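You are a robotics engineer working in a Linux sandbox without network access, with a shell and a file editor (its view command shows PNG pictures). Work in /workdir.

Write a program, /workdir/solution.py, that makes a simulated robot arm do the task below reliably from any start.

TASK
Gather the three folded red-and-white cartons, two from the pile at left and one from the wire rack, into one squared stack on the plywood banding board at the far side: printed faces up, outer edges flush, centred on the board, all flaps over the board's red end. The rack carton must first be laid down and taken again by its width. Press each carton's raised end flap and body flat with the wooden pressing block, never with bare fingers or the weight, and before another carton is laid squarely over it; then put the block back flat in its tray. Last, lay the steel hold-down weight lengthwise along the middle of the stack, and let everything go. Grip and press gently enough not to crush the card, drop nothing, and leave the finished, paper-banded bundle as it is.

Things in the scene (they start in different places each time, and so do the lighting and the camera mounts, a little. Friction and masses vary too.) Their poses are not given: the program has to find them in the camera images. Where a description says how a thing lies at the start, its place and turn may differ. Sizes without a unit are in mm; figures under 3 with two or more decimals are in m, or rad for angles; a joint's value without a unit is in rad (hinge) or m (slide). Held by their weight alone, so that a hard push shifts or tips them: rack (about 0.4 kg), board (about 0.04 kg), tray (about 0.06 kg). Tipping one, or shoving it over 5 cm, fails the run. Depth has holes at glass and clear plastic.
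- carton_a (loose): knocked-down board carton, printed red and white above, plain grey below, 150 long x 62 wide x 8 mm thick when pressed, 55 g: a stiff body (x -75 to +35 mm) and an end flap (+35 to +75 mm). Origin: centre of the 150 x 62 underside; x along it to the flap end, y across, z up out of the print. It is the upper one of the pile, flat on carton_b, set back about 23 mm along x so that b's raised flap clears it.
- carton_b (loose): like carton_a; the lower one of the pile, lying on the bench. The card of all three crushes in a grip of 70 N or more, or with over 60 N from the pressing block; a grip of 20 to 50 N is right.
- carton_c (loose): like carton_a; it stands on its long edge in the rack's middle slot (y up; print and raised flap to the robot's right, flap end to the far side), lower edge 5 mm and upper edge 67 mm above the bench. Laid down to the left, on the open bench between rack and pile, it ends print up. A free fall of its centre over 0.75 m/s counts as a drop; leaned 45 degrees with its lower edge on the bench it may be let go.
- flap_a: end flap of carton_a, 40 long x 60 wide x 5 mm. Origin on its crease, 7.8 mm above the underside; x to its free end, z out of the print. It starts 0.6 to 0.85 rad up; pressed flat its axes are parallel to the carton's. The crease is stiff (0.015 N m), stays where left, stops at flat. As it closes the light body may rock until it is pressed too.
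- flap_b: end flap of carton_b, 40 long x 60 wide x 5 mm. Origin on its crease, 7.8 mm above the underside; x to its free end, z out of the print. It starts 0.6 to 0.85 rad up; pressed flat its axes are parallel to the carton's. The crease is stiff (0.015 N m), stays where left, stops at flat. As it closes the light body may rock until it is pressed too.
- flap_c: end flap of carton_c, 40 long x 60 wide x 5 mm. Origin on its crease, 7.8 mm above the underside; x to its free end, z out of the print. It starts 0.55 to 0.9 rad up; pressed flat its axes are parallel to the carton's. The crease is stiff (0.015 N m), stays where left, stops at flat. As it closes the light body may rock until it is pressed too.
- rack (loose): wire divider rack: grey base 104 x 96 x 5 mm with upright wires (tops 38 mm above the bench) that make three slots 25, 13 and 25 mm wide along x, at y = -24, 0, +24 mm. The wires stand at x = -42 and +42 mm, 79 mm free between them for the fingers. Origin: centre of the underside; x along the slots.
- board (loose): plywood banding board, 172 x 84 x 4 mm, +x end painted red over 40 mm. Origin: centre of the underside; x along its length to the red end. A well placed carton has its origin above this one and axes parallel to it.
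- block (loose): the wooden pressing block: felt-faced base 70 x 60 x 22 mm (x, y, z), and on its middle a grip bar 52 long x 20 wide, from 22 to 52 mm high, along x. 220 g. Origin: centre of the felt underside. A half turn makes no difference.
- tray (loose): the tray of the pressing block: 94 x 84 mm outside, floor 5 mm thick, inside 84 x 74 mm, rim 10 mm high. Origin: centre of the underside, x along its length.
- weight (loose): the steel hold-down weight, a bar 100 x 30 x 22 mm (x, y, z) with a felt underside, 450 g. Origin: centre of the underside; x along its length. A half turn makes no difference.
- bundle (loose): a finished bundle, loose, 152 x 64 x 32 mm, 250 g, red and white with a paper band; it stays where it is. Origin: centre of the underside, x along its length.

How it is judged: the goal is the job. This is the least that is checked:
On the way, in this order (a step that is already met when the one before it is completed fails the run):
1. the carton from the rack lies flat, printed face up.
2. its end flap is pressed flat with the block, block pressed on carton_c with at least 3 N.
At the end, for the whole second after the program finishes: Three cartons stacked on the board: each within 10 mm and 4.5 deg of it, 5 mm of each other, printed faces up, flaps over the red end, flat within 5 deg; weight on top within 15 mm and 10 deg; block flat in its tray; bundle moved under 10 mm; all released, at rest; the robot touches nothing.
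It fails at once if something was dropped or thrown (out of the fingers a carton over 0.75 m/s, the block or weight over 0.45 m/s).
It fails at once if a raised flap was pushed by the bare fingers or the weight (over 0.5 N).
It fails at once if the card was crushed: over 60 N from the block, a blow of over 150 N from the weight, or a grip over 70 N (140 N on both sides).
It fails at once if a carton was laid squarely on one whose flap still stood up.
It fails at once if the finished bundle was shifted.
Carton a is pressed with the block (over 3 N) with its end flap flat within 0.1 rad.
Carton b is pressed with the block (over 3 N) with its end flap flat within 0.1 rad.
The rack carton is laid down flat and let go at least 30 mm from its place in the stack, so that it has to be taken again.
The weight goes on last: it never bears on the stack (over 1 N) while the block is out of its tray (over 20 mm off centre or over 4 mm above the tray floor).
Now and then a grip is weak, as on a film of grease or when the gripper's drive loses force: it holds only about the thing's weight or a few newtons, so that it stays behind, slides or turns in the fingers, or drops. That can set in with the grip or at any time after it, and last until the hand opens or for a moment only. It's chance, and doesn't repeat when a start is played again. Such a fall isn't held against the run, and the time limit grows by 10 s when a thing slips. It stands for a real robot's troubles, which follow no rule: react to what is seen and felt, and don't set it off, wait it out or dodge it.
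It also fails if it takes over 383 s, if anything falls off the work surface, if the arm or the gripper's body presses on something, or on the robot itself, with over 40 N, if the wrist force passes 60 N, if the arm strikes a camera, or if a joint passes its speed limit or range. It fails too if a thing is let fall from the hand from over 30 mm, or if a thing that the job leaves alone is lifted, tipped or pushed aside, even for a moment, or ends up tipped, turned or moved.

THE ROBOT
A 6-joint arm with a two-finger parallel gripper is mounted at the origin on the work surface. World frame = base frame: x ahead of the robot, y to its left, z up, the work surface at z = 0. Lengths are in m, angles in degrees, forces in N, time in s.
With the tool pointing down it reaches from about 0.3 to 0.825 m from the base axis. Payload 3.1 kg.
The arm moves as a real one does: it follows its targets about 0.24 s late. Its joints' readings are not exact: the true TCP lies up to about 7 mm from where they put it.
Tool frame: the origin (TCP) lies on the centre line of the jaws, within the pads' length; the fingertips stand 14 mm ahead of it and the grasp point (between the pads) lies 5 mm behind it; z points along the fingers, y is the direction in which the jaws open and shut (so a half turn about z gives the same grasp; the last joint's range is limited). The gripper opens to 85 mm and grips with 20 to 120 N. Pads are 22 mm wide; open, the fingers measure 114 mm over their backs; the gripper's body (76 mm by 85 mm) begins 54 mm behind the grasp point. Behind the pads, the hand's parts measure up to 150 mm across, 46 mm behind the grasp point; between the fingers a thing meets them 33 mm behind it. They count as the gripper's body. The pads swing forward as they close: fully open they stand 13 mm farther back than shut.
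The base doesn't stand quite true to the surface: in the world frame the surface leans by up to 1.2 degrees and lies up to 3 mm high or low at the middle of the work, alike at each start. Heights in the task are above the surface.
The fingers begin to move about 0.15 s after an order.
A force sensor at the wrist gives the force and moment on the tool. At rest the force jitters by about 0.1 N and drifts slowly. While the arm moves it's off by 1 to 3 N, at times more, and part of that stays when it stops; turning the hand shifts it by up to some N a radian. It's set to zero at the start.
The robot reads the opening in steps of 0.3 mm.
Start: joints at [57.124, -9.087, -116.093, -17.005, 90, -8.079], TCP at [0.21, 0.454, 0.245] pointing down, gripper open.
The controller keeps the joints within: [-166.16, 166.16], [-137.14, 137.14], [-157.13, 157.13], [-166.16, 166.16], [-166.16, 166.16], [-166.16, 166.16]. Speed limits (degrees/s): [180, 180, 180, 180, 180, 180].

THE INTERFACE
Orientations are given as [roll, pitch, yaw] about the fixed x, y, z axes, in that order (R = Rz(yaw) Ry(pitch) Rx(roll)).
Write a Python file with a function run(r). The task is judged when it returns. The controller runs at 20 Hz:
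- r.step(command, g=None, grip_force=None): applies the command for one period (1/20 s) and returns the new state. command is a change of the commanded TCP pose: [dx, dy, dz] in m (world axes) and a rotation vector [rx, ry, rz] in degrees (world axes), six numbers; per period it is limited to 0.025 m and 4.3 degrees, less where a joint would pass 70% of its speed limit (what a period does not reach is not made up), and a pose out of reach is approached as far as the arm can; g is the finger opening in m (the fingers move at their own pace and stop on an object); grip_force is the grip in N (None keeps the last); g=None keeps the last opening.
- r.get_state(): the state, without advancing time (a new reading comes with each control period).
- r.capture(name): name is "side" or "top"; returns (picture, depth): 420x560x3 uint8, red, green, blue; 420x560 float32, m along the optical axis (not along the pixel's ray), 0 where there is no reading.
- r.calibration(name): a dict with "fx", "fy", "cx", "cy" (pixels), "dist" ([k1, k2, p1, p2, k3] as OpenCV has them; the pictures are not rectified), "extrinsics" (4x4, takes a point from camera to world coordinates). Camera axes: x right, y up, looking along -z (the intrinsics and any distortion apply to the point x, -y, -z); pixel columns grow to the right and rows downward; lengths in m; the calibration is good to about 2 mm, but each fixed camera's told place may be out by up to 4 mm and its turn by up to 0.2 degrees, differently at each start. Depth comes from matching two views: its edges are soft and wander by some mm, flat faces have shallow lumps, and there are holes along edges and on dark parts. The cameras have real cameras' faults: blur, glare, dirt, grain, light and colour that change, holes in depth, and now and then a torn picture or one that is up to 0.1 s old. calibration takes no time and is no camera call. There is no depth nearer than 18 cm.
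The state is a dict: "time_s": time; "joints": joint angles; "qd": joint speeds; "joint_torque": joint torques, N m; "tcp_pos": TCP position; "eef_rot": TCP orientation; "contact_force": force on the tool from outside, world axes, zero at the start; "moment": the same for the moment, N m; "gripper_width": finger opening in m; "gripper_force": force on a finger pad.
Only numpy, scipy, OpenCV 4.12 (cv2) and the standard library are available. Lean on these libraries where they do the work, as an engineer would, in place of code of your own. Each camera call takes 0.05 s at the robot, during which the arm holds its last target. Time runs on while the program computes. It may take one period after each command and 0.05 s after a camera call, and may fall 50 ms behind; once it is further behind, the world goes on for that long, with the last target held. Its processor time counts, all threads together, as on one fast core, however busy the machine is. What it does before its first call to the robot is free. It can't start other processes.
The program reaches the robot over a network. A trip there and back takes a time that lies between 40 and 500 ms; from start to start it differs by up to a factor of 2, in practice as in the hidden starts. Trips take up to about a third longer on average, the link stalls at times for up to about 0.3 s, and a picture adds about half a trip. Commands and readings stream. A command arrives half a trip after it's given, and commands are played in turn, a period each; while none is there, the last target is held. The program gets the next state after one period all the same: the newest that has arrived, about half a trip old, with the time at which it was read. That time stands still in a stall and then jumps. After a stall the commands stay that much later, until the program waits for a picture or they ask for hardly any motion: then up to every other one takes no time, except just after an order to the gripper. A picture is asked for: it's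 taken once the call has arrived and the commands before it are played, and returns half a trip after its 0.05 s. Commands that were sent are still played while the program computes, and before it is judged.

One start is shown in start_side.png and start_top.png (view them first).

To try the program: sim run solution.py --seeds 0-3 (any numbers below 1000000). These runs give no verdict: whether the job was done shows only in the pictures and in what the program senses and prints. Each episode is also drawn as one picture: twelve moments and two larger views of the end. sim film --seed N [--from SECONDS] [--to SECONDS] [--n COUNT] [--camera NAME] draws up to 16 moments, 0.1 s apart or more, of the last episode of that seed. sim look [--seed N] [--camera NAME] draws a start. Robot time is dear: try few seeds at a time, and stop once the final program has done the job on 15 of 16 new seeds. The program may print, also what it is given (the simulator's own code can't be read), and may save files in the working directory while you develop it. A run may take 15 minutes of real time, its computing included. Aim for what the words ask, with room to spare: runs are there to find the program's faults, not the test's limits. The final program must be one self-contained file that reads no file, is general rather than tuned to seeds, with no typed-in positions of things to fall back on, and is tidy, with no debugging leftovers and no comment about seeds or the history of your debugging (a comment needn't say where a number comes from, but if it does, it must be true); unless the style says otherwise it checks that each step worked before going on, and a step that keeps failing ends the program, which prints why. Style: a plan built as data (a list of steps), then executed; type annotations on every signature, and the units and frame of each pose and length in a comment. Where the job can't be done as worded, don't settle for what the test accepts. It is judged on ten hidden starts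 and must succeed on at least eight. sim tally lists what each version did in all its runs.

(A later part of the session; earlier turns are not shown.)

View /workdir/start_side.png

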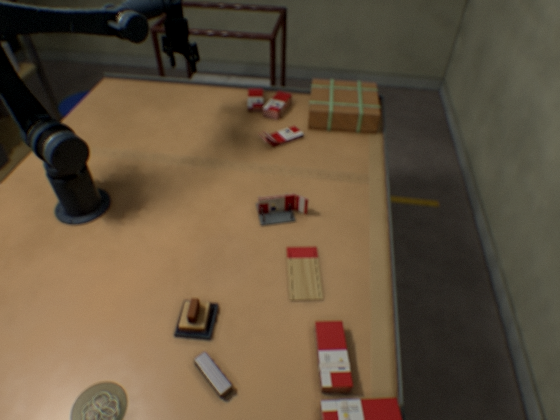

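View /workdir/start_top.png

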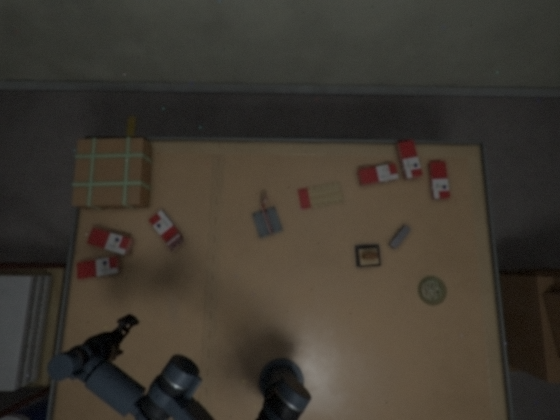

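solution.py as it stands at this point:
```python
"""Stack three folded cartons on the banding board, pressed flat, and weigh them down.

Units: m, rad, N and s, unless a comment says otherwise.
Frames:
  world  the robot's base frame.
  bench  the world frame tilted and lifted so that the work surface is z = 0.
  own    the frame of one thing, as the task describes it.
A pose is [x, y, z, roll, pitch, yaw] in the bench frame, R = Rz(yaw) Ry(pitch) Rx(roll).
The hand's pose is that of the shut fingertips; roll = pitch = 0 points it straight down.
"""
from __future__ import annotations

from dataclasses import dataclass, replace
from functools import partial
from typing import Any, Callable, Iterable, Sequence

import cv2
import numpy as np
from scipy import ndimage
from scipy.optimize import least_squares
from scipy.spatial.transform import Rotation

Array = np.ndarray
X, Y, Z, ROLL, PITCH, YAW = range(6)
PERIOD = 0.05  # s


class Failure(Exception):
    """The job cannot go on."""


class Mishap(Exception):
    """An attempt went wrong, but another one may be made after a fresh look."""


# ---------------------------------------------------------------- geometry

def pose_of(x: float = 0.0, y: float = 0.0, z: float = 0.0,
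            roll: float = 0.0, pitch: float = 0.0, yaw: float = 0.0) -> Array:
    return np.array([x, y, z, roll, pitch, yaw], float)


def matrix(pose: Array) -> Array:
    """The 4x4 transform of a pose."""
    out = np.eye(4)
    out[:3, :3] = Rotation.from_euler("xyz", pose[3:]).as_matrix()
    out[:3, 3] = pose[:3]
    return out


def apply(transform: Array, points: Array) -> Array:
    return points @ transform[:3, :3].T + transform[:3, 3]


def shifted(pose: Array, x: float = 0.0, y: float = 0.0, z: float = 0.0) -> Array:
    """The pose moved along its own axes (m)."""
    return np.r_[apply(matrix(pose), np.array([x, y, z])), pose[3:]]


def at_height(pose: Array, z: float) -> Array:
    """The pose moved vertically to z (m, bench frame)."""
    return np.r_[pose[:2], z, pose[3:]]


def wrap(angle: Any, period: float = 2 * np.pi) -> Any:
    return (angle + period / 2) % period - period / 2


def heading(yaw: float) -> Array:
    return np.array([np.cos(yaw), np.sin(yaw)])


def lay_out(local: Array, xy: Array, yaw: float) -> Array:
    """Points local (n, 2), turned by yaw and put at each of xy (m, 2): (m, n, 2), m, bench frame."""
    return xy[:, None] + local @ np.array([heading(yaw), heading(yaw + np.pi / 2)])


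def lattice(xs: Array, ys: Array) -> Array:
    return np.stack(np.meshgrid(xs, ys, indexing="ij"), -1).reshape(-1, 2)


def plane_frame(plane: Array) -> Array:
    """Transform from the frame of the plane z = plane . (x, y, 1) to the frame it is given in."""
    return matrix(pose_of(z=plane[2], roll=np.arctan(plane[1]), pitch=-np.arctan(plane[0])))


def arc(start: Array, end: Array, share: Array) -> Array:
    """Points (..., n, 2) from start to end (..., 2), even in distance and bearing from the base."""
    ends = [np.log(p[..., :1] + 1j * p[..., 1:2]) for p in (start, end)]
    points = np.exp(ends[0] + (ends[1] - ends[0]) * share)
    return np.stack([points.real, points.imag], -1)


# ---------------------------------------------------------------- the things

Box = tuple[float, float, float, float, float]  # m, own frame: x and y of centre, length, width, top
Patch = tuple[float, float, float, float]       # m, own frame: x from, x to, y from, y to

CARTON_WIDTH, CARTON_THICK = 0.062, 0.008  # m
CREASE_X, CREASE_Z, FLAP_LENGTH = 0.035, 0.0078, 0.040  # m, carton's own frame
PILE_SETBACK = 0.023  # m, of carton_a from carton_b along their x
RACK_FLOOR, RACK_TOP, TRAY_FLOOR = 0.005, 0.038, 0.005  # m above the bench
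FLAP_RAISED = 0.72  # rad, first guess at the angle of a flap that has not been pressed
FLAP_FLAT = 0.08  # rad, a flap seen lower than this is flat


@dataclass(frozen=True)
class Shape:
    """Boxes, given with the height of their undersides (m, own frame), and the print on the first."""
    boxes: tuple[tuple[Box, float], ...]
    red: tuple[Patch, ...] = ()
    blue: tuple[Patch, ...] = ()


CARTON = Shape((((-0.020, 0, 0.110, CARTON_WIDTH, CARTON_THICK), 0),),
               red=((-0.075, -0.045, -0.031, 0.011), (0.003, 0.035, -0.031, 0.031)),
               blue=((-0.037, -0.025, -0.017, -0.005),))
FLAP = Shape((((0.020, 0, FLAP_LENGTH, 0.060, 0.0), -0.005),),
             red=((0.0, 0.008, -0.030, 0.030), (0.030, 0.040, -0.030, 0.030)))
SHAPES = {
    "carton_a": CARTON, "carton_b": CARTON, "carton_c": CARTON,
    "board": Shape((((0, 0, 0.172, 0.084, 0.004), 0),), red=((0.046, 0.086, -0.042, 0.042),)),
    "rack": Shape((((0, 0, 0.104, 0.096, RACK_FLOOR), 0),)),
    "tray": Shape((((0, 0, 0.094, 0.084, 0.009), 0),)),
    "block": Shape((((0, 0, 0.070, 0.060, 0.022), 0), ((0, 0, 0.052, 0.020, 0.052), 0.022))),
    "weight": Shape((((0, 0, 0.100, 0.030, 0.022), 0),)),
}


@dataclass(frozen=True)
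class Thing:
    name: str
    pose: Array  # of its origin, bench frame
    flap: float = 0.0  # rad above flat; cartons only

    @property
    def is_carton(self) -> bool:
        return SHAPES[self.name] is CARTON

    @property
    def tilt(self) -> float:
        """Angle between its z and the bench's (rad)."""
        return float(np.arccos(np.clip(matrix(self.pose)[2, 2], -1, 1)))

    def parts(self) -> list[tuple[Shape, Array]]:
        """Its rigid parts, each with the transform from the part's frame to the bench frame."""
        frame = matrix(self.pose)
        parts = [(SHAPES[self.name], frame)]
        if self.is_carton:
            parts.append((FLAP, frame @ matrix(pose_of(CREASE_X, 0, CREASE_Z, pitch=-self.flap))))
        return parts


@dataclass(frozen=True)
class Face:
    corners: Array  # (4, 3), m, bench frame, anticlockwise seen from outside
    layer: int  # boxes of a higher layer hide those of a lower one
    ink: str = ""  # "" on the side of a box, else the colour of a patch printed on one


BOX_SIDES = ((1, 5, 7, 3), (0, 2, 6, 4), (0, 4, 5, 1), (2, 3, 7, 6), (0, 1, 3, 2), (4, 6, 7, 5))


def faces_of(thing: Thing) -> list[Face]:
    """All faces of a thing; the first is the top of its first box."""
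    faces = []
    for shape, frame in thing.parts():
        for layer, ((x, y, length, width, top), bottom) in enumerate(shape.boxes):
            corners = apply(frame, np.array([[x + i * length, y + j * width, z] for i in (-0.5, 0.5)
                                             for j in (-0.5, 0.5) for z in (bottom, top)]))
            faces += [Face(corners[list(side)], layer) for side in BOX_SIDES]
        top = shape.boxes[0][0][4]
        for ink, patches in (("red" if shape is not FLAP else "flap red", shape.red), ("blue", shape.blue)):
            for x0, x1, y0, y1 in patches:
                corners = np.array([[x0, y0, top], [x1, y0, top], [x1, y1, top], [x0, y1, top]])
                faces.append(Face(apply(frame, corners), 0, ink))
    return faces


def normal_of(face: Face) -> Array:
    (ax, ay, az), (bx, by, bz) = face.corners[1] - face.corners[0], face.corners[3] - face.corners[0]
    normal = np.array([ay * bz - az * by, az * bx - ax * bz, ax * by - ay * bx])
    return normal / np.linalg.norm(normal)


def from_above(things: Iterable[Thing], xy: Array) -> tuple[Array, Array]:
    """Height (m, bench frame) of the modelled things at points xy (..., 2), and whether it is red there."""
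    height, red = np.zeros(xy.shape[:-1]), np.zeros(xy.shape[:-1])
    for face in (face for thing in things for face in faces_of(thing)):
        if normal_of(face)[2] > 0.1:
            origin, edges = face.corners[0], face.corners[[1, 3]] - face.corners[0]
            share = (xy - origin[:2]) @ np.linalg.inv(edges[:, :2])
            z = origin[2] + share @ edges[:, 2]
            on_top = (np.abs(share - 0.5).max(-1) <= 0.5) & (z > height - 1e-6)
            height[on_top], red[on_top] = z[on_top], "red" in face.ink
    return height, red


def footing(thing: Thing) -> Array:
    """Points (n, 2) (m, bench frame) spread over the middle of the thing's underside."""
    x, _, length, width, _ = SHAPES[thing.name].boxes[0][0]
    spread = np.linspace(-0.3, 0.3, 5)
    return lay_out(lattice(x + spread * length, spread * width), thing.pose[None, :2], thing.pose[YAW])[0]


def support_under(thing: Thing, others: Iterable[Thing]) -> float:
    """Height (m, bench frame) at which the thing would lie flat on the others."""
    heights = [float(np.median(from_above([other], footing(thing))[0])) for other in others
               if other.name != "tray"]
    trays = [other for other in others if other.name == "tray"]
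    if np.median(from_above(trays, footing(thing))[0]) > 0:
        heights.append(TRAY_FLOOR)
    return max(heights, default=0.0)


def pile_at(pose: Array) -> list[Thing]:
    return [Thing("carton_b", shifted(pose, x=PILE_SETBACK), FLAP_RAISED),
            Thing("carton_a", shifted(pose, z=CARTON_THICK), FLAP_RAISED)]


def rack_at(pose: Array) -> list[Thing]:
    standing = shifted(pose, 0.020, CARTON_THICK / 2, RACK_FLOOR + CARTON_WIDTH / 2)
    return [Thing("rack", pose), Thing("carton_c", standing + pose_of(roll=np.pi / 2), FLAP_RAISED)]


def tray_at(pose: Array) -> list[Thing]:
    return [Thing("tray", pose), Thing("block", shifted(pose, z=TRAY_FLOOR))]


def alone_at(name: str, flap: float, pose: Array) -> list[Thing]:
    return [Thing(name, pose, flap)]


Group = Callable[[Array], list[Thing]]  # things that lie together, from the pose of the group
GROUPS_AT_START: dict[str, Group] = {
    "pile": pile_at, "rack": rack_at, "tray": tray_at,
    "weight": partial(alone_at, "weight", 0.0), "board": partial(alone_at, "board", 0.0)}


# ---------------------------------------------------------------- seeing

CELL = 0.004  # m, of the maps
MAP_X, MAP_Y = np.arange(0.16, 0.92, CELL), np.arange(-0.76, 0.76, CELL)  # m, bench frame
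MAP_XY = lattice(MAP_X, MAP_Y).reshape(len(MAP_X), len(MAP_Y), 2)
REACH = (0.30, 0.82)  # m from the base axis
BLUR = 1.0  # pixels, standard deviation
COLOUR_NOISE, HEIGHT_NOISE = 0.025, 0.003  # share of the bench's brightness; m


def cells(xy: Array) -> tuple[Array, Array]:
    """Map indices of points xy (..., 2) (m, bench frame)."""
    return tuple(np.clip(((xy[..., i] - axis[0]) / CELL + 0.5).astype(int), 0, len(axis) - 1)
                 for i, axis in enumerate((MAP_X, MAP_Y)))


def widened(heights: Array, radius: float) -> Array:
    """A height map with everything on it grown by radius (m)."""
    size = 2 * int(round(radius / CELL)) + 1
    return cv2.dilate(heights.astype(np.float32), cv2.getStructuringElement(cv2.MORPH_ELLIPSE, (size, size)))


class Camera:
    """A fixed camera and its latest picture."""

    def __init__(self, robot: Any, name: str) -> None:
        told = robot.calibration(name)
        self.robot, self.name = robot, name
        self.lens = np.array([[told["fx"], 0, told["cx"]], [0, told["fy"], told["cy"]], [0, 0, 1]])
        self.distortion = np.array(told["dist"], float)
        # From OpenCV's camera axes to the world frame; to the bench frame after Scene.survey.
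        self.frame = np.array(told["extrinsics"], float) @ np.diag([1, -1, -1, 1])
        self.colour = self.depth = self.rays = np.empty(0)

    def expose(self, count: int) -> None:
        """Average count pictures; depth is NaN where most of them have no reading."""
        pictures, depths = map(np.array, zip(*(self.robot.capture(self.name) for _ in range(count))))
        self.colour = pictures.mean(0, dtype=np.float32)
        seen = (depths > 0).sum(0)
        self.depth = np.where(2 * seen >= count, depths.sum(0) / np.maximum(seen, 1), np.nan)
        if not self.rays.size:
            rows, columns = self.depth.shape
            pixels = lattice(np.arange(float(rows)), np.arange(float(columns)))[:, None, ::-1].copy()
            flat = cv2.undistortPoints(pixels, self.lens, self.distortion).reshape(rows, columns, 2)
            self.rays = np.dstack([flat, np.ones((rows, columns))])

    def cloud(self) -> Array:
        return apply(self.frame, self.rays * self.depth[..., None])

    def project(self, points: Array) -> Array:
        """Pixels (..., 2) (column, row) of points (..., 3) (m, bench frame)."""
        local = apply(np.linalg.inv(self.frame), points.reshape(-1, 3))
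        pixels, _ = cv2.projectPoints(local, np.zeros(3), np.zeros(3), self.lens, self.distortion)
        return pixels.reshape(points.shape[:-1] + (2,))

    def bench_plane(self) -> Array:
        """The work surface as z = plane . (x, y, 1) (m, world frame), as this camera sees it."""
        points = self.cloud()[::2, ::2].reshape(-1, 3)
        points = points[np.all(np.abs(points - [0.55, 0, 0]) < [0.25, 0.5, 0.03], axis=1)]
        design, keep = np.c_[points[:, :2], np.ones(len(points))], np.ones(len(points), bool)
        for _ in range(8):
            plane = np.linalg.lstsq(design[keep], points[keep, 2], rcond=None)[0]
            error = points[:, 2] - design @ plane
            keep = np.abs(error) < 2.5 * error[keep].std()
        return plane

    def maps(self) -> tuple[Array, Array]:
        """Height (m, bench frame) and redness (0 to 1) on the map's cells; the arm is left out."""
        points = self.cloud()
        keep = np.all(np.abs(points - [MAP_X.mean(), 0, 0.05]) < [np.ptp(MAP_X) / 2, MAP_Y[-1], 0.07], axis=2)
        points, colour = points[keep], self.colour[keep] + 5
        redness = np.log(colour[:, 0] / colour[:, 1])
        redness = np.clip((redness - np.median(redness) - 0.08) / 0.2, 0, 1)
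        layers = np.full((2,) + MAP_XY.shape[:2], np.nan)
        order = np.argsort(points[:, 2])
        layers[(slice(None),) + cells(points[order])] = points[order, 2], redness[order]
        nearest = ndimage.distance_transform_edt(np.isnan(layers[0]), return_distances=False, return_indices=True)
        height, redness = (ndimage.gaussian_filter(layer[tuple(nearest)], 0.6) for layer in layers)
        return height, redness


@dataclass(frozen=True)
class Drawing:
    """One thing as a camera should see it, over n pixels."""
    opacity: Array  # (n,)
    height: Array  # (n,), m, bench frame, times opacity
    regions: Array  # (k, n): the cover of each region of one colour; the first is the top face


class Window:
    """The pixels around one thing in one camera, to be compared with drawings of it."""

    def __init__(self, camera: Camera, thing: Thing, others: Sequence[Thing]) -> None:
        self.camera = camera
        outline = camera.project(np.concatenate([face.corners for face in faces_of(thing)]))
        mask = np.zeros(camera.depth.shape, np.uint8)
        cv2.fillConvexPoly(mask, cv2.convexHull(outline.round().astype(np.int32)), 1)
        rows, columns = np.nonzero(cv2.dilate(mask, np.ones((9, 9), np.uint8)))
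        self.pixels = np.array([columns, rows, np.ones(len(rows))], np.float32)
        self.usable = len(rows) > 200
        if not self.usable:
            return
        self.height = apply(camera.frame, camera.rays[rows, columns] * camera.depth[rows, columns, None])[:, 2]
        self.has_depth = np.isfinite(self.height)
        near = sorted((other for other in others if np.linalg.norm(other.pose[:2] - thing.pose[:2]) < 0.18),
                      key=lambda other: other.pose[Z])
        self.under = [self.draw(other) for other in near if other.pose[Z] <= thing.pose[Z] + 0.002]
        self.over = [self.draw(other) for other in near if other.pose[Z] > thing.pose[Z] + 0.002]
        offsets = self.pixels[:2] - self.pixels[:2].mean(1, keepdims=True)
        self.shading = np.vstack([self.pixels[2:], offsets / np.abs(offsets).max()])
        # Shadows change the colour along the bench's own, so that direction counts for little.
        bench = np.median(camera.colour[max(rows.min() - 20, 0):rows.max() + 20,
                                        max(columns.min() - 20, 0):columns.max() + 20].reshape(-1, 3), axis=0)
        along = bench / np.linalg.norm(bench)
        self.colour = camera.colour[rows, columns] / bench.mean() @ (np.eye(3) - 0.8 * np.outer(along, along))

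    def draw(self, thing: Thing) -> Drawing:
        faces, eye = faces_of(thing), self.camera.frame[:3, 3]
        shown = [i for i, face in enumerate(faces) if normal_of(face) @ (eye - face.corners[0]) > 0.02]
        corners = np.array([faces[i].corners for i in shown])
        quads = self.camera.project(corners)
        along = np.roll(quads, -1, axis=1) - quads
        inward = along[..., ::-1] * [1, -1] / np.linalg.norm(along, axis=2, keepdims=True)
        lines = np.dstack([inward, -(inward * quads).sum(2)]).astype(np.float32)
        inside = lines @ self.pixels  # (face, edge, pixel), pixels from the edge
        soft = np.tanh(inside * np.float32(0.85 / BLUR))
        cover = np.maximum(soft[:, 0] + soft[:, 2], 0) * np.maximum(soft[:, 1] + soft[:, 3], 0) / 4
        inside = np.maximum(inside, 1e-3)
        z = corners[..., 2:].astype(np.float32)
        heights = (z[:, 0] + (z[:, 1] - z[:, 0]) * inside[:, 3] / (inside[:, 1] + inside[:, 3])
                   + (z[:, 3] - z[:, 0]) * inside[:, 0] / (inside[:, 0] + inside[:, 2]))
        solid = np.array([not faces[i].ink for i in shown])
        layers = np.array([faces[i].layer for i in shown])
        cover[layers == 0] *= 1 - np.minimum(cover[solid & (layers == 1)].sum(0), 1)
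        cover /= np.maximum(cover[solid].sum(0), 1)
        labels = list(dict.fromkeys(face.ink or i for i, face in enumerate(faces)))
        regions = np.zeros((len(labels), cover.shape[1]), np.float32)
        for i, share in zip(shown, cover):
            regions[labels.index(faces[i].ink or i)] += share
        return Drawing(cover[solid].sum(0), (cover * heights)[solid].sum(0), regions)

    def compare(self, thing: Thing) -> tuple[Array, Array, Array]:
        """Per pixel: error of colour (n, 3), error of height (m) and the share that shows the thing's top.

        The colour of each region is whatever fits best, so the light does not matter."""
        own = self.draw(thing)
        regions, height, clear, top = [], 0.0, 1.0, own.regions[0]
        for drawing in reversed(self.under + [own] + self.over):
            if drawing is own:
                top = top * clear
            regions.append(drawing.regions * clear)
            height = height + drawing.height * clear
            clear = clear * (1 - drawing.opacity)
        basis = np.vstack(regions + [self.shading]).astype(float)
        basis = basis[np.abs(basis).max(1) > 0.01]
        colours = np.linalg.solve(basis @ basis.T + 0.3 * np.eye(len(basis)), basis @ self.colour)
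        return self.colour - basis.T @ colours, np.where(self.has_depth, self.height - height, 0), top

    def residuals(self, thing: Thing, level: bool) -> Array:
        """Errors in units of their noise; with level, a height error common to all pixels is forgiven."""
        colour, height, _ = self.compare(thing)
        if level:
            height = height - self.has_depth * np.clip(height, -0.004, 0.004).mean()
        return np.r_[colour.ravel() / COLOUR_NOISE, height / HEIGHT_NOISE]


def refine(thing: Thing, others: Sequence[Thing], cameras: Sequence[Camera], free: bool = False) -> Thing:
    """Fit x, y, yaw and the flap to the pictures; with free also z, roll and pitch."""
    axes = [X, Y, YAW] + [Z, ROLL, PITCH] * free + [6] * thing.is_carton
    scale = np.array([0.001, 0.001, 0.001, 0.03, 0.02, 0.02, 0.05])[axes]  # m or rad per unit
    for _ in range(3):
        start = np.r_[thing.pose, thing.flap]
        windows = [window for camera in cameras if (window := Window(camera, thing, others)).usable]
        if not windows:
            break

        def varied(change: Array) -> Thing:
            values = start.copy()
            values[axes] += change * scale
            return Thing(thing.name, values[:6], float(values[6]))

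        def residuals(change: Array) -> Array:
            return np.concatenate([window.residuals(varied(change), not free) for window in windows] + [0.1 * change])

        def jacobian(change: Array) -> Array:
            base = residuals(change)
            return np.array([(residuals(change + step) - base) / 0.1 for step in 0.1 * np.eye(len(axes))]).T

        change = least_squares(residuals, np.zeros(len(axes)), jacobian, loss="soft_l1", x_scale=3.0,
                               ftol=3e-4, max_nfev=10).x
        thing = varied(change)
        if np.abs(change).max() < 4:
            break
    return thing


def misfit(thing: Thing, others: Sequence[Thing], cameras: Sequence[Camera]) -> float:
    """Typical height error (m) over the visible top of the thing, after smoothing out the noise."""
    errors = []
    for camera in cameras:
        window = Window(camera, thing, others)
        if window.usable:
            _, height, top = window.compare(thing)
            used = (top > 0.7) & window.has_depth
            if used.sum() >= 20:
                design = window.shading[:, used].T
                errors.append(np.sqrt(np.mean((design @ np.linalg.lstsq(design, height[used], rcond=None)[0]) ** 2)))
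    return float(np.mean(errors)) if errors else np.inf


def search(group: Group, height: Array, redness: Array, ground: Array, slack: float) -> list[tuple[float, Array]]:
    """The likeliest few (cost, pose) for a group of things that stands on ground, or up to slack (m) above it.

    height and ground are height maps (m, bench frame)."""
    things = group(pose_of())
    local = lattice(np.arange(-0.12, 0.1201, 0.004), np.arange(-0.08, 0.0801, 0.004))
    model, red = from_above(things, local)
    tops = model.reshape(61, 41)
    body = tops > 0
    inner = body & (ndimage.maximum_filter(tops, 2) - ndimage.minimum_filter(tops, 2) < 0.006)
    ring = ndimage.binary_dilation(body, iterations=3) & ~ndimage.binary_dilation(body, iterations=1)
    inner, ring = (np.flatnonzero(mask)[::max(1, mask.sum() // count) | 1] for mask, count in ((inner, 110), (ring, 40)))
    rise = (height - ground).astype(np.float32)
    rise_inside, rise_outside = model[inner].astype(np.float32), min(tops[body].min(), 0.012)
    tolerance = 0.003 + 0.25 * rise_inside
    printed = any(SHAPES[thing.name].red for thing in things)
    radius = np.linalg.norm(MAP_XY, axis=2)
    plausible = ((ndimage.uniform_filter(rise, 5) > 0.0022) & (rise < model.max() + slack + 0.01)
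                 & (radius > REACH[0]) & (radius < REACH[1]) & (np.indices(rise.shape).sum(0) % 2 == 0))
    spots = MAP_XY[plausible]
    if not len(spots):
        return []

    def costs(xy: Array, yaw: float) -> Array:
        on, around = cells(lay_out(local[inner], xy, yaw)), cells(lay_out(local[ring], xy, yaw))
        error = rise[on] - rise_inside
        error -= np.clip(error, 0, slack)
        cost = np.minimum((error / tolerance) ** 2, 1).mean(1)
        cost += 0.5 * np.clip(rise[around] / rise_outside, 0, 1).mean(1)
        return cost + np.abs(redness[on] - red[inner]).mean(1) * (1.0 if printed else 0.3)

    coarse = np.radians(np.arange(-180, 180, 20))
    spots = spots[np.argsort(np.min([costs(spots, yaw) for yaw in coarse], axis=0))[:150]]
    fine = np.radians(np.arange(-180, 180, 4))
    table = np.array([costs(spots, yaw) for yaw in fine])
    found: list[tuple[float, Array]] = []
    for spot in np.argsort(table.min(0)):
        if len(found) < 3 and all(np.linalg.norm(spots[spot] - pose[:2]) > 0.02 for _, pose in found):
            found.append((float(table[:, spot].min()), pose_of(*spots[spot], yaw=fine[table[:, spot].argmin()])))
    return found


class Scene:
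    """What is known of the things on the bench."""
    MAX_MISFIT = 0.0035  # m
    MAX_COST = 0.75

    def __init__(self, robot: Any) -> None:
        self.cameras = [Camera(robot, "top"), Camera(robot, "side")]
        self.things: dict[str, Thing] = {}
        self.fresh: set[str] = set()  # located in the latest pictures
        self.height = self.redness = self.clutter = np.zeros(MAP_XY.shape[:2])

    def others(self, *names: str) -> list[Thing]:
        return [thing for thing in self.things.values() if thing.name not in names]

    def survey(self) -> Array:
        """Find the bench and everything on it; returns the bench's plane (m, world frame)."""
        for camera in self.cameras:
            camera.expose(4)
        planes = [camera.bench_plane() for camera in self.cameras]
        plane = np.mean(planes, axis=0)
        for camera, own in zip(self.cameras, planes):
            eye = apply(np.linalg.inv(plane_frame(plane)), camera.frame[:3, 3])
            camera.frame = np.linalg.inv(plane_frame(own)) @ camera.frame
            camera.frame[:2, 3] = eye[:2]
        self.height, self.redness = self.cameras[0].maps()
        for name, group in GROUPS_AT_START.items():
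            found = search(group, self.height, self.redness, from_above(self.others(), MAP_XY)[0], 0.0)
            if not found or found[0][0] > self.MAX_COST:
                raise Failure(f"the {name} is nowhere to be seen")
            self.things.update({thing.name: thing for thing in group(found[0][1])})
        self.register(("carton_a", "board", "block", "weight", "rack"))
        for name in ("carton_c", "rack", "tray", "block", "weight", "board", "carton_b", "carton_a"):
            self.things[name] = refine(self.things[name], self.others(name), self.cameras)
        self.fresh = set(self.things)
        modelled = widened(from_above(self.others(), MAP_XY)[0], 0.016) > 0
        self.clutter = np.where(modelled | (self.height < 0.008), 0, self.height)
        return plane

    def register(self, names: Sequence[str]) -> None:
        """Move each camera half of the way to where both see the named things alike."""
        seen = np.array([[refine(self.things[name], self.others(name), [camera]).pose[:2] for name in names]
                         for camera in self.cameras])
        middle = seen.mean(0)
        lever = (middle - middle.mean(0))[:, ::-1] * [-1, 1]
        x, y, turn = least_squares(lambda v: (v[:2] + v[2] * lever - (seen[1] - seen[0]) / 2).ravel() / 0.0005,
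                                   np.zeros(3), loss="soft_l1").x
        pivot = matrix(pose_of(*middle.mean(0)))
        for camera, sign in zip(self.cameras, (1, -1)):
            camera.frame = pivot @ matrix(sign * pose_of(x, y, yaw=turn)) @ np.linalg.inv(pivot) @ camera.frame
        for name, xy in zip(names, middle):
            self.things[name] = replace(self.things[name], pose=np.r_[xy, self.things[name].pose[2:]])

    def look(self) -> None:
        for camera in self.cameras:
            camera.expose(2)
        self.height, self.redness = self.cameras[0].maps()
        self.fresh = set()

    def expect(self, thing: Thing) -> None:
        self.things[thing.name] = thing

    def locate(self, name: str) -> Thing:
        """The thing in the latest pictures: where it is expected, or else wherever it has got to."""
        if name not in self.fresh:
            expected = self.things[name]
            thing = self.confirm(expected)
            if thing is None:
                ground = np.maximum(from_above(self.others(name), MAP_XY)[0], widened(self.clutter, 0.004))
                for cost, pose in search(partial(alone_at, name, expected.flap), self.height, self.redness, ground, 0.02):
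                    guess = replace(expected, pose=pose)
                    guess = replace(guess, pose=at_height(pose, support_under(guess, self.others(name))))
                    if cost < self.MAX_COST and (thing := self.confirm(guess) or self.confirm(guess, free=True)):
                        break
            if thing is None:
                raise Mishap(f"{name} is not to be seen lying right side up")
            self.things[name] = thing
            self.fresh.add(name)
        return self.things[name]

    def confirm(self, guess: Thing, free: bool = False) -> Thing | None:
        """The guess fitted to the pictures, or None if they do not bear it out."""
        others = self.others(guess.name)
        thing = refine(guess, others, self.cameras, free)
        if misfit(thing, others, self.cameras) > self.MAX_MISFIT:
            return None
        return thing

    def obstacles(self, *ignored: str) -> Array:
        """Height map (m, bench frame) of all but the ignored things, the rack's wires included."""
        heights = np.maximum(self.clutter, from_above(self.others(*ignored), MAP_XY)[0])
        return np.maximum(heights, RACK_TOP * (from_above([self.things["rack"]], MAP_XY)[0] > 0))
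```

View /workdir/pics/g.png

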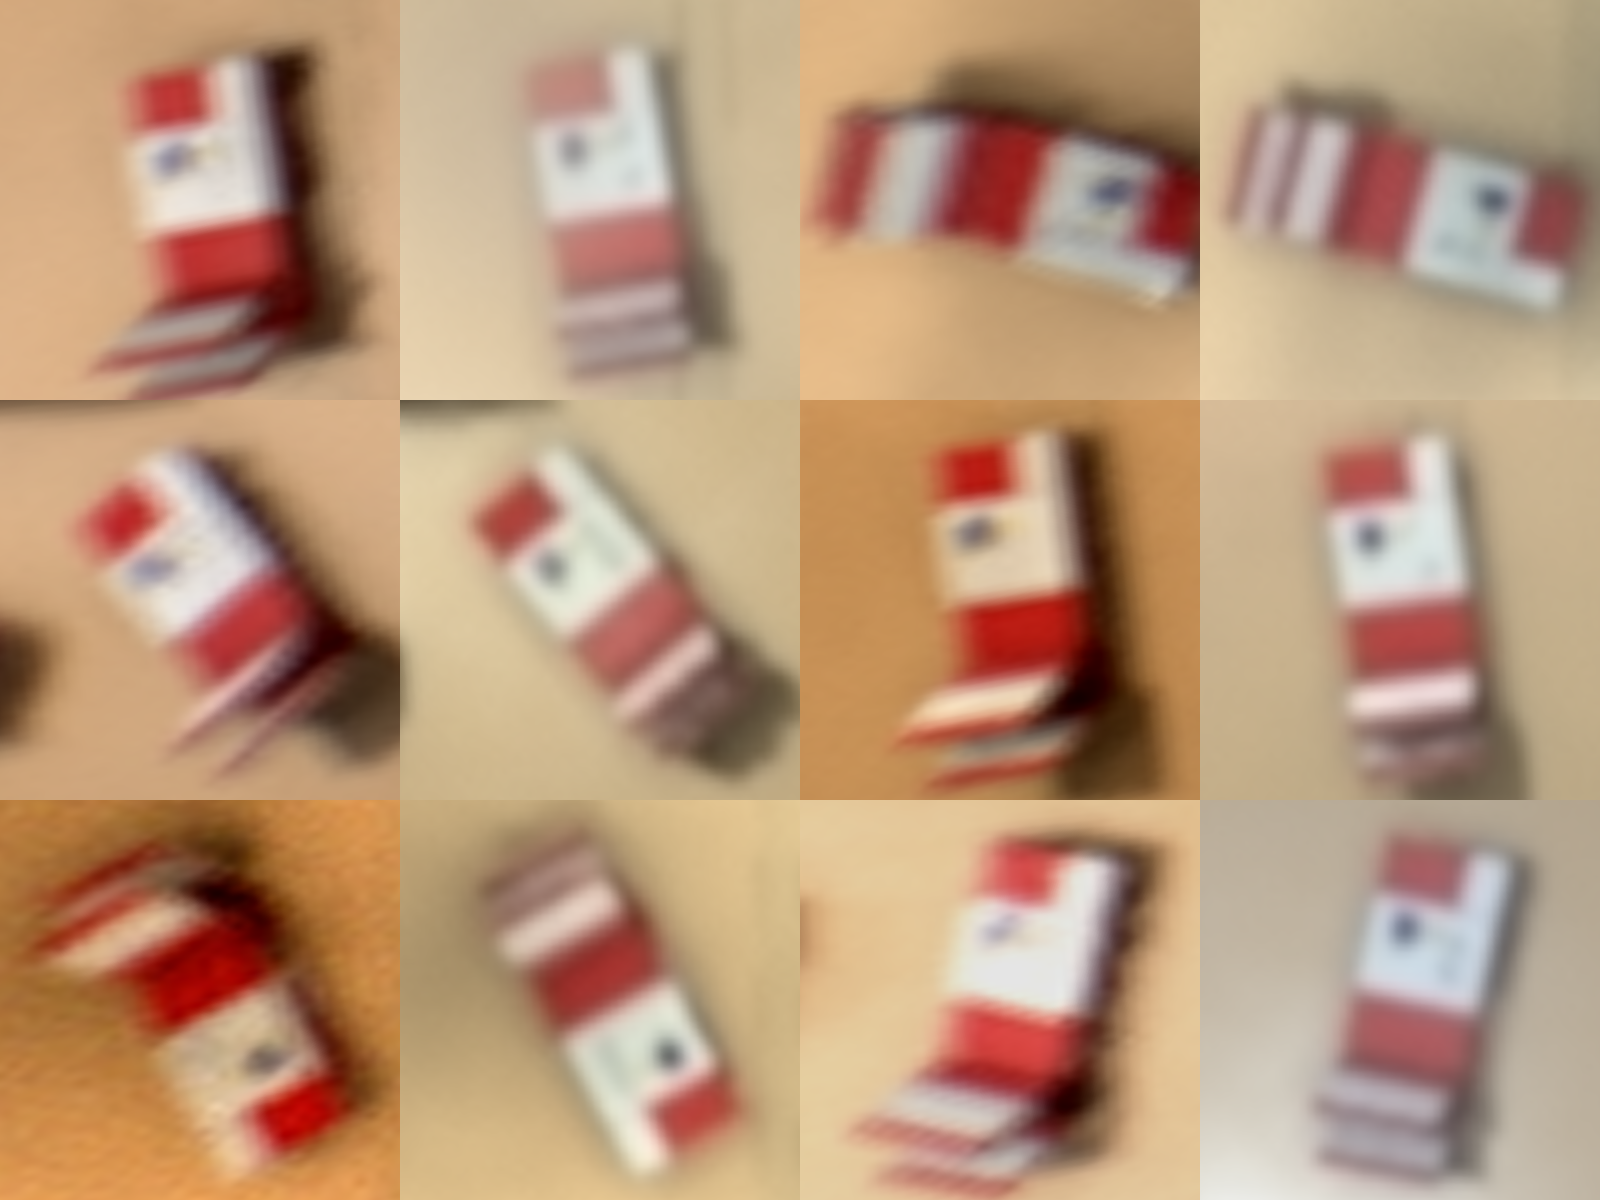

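```bash
cd /workdir; python3 - <<'E'
s=open('solution.py').read()
a=s.index('    things = group(pose_of())\n'); b=s.index('    radius = np.linalg.norm(MAP_XY, axis=2)')
s=s[:a]+'''    things = group(pose_of())
    xs, ys = np.arange(-0.12, 0.12, 0.002), np.arange(-0.08, 0.08, 0.002)
    local = lattice(xs, ys)
    sharp, red = (layer.reshape(len(xs), len(ys)) for layer in from_above(things, local))
    model, red = ndimage.gaussian_filter(sharp, 1.8).ravel(), red.ravel()
    body = sharp > 0
    draw = partial(np.random.default_rng(0).choice, replace=False)
    inner = np.r_[draw(np.flatnonzero(ndimage.binary_erosion(body, iterations=2)), 90),
                  draw(np.flatnonzero(model > 0.7 * model.max()), 40)]
    ring = draw(np.flatnonzero(ndimage.binary_dilation(body, iterations=6) ^ ndimage.binary_dilation(body, iterations=3)), 50)
    rise = (height - ground).astype(np.float32)
    rise_inside, rise_outside = model[inner].astype(np.float32), min(sharp[body].min(), 0.012)
    tolerance = 0.003 + 0.25 * rise_inside + 0.3 * ndimage.morphological_gradient(sharp, 5).ravel()[inner]
    printed = any(SHAPES[thing.name].red for thing in things)
'''+s[b:]
open('solution.py','w').write(s)
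E
wc -l solution.py; OMP_NUM_THREADS=1 OPENBLAS_NUM_THREADS=1 python3 off.py
```

View /workdir/pics/g.png

```text
584 solution.py
   search [(0.49, [488.0, 304.0, -172.0]), (0.82, [484.0, 324.0, -160.0]), (0.88, [484.0, 284.0, 168.0])]
   search [(0.25, [568.0, 80.0, -4.0]), (0.38, [588.0, 76.0, -8.0]), (0.44, [548.0, 76.0, -176.0])]
   search [(0.15, [528.0, -472.0, 112.0]), (0.53, [532.0, -492.0, 112.0]), (0.62, [524.0, -452.0, -76.0])]
   search [(0.1, [404.0, -372.0, 100.0]), (0.29, [408.0, -392.0, 104.0]), (0.31, [400.0, -352.0, -80.0])]
   search [(0.35, [708.0, 20.0, 92.0]), (0.54, [688.0, 16.0, 76.0]), (0.56, [728.0, 24.0, 104.0])]
time 5.1071949199999995
carton_b  [ 461.4  292.4 -170. ] 1.05 side-top [ 0.4 -0.7  0.6] -0.02 mis inf
carton_a  [ 485.6  301.  -170. ] 0.81 side-top [-0.8  0.5  0.1] -0.04 mis 0.8
rack      [570.3  74.2   0.3] 0.0 side-top [ 2.7 -0.4  0.4] 0.0 mis 1.0
carton_c  [589.3  78.1  -1.4] 0.66 side-top [ 1.7  0.2 -0.6] 0.02 mis 1.7
tray      [ 527.6 -478.   112.2] 0.0 side-top [-1.1 -0.8  0.3] 0.0 mis 1.9
block     [ 527.1 -475.6  112.2] 0.0 side-top [-0.5 -1.6  0.7] 0.0 mis 0.7
weight    [ 402.6 -373.9  100.8] 0.0 side-top [-0.1 -0.2 -0.6] 0.0 mis 0.9
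board     [708.1  18.   95.4] 0.0 side-top [0.3 2.  0.7] 0.0 mis 0.5
   search [(0.44, [440.0, 368.0, 76.0]), (0.81, [460.0, 364.0, 88.0]), (0.84, [420.0, 372.0, 56.0])]
   search [(0.23, [492.0, -132.0, 152.0]), (0.41, [512.0, -144.0, -32.0]), (0.45, [472.0, -120.0, 148.0])]
   search [(0.15, [488.0, -464.0, 76.0]), (0.55, [484.0, -484.0, 80.0]), (0.56, [492.0, -444.0, -96.0])]
   search [(0.11, [588.0, -348.0, 80.0]), (0.33, [592.0, -328.0, -100.0]), (0.33, [584.0, -368.0, 76.0])]
   search [(0.15, [584.0, 40.0, 104.0]), (0.36, [604.0, 44.0, 120.0]), (0.41, [564.0, 36.0, 84.0])]
time 4.761560907000001
carton_b  [446.5 387.6  73.5] 0.67 side-top [-2.3 -3.4 -1.7] -0.03 mis inf
carton_a  [444.  364.3  74.8] 0.78 side-top [-0.2 -0.7 -0.1] 0.21 mis 0.7
rack      [ 495.7 -132.5  149.9] 0.0 side-top [-0.3 -0.2  0. ] 0.0 mis 0.7
carton_c  [ 479.8 -128.6  150.7] 0.66 side-top [-0.7  0.6  0.8] 0.26 mis inf
tray      [ 490.7 -467.6   79.6] 0.0 side-top [-0.9 -0.4 -1. ] 0.0 mis 1.7
block     [ 490.  -465.3   77.5] 0.0 side-top [ 0.1 -0.1  0.3] 0.0 mis 1.5
weight    [ 591.3 -347.7   74.3] 0.0 side-top [-0.2  1.3 -0.9] 0.0 mis 0.5
board     [589.9  37.  106.7] 0.0 side-top [-1.5 -0.3 -0.2] 0.0 mis 0.6
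   search [(0.47, [532.0, 460.0, -140.0]), (0.8, [536.0, 440.0, -160.0]), (0.9, [516.0, 476.0, -132.0])]
   search [(0.24, [440.0, 0.0, 156.0]), (0.39, [460.0, -4.0, -32.0]), (0.48, [480.0, -16.0, -40.0])]
   search [(0.15, [504.0, -464.0, 104.0]), (0.55, [500.0, -444.0, -76.0]), (0.58, [508.0, -484.0, 108.0])]
   search [(0.07, [372.0, -372.0, -16.0]), (0.29, [352.0, -368.0, -12.0]), (0.3, [392.0, -376.0, 168.0])]
   search [(0.12, [696.0, 8.0, 100.0]), (0.35, [676.0, 12.0, 80.0]), (0.39, [716.0, 12.0, 120.0])]
time 3.7801438110000003
carton_b  [ 516.2  441.9 -141.6] 0.69 side-top [ 3.7 -1.  -5.4] -0.11 mis inf
carton_a  [ 528.3  455.2 -140.2] 0.71 side-top [ 0.4 -0.8  0.5] 0.02 mis 0.8
rack      [446.3   0.5 155.9] 0.0 side-top [ 0.2 -0.4  0.2] 0.0 mis 1.0
carton_c  [428.4   2.4 156.3] 0.76 side-top [-1.   0.9  0.8] 1.12 mis inf
tray      [ 503.7 -462.6   99.2] 0.0 side-top [-0.3 -0.1 -0.8] 0.0 mis 1.5
block     [ 502.1 -458.5   99.1] 0.0 side-top [-0.6  1.1 -0.5] 0.0 mis 0.7
weight    [ 374.  -371.2  -15.5] 0.0 side-top [ 0.7 -0.2  0.5] 0.0 mis 0.7
board     [695.6   7.3  99.8] 0.0 side-top [-1.2  0.7 -0.3] 0.0 mis 0.4
   search [(0.43, [468.0, 268.0, -176.0]), (0.74, [464.0, 288.0, -164.0]), (0.85, [464.0, 248.0, 168.0])]
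   search [(0.28, [452.0, -116.0, 172.0]), (0.45, [476.0, -124.0, -180.0]), (0.48, [432.0, -120.0, -180.0])]
   search [(0.15, [500.0, -300.0, 104.0]), (0.51, [496.0, -280.0, -76.0]), (0.61, [504.0, -320.0, 104.0])]
   search [(0.1, [504.0, -440.0, 16.0]), (0.31, [388.0, 668.0, 100.0]), (0.32, [524.0, -436.0, -168.0])]
   search [(0.17, [712.0, 64.0, 84.0]), (0.38, [708.0, 44.0, 84.0]), (0.38, [692.0, 68.0, 64.0])]
time 4.5760294130000005
carton_b  [ 440.6  266.3 -172.9] 0.9 side-top [-3.1  1.5 -0.8] 0.06 mis inf
carton_a  [ 467.5  271.8 -172.2] 0.71 side-top [ 0.3  1.7 -0.1] 0.02 mis 0.8
rack      [ 455.  -114.4  168.9] 0.0 side-top [-0.6 -0.2 -0.2] 0.0 mis 1.7
carton_c  [ 441.5 -117.1  169.8] 1.01 side-top [ 2.5 -0.2 -0.6] -0.75 mis inf
tray      [ 497.  -298.1  101.9] 0.0 side-top [-0.1 -0.8 -0.6] 0.0 mis 1.6
block     [ 498.7 -293.2  102. ] 0.0 side-top [-0.7 -1.   0.2] 0.0 mis 0.6
weight    [ 503.5 -437.3   11.7] 0.0 side-top [-0.  -0.1 -0.9] 0.0 mis 0.8
board     [711.9  63.9  83.6] 0.0 side-top [-0.2  1.4 -0.3] 0.0 mis 0.4
   search [(0.45, [488.0, 360.0, 28.0]), (0.77, [484.0, 380.0, 12.0]), (0.85, [500.0, 340.0, 40.0])]
   search [(0.25, [452.0, 28.0, 156.0]), (0.43, [432.0, 32.0, 156.0]), (0.43, [472.0, 16.0, -24.0])]
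   search [(0.14, [556.0, -292.0, 112.0]), (0.55, [552.0, -272.0, -68.0]), (0.62, [560.0, -312.0, 104.0])]
   search [(0.05, [364.0, -228.0, -76.0]), (0.25, [360.0, -208.0, -76.0]), (0.3, [368.0, -248.0, 100.0])]
   search [(0.15, [624.0, 120.0, 76.0]), (0.35, [644.0, 116.0, 92.0]), (0.38, [604.0, 124.0, 60.0])]
time 3.6526426579999978
carton_b  [506.2 367.5  28.3] 0.72 side-top [0.3 0.9 1.5] -0.04 mis inf
carton_a  [487.5 360.5  29.5] 0.75 side-top [-0.5  0.9  0.4] 0.07 mis 1.4
rack      [449.3  27.1 155.4] 0.0 side-top [ 0.5 -0.3 -0.6] 0.0 mis 1.3
carton_c  [435.4  27.8 156.7] 0.78 side-top [2.1 0.4 1.6] -0.07 mis inf
tray      [ 555.6 -293.4  111.9] 0.0 side-top [-0.9 -3.2  0.3] 0.0 mis 1.9
block     [ 555.6 -292.2  111.6] 0.0 side-top [-0.8 -2.2  0.2] 0.0 mis 0.8
weight    [ 364.8 -227.6  -74.9] 0.0 side-top [-0.  -2.6  1. ] 0.0 mis 0.7
board     [626.1 118.2  77.8] 0.0 side-top [0.1 0.2 0.6] 0.0 mis 0.7
   search [(0.49, [476.0, 436.0, 168.0]), (0.82, [480.0, 456.0, -180.0]), (0.84, [472.0, 416.0, 148.0])]
   search [(0.3, [460.0, -36.0, 156.0]), (0.45, [440.0, -24.0, 156.0]), (0.5, [480.0, -40.0, 156.0])]
   search [(0.11, [560.0, -296.0, 108.0]), (0.49, [556.0, -276.0, -68.0]), (0.58, [564.0, -316.0, 104.0])]
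   search [(0.1, [520.0, -416.0, -8.0]), (0.29, [500.0, -412.0, -12.0]), (0.3, [540.0, -420.0, 168.0])]
   search [(0.13, [644.0, 36.0, 72.0]), (0.3, [624.0, 40.0, 64.0]), (0.4, [640.0, 16.0, 80.0])]
time 3.7719153480000003
carton_b  [453.1 432.  169.2] 0.72 side-top [ 1.   0.2 -0.3] 0.05 mis inf
carton_a  [477.  430.7 168.2] 0.72 side-top [ 0.2 -0.4  1.1] 0.11 mis 0.9
rack      [458.3 -32.5 156.7] 0.0 side-top [-0.9 -2.8  2. ] 0.0 mis 0.8
carton_c  [439.5 -31.4 155.7] 0.76 side-top [ 0.8 -0.4  0.3] 0.0 mis inf
tray      [ 557.5 -296.8  108.1] 0.0 side-top [-0.4  1.1 -0. ] 0.0 mis 1.7
block     [ 559.1 -295.1  109.7] 0.0 side-top [-1.2 -0.3  2. ] 0.0 mis 1.0
weight    [ 522.8 -413.3  -11.9] 0.0 side-top [ 0.6  3.3 -0.2] 0.0 mis 1.6
board     [641.1  31.5  75.9] 0.0 side-top [0.5 0.7 0.6] 0.0 mis 0.6
```

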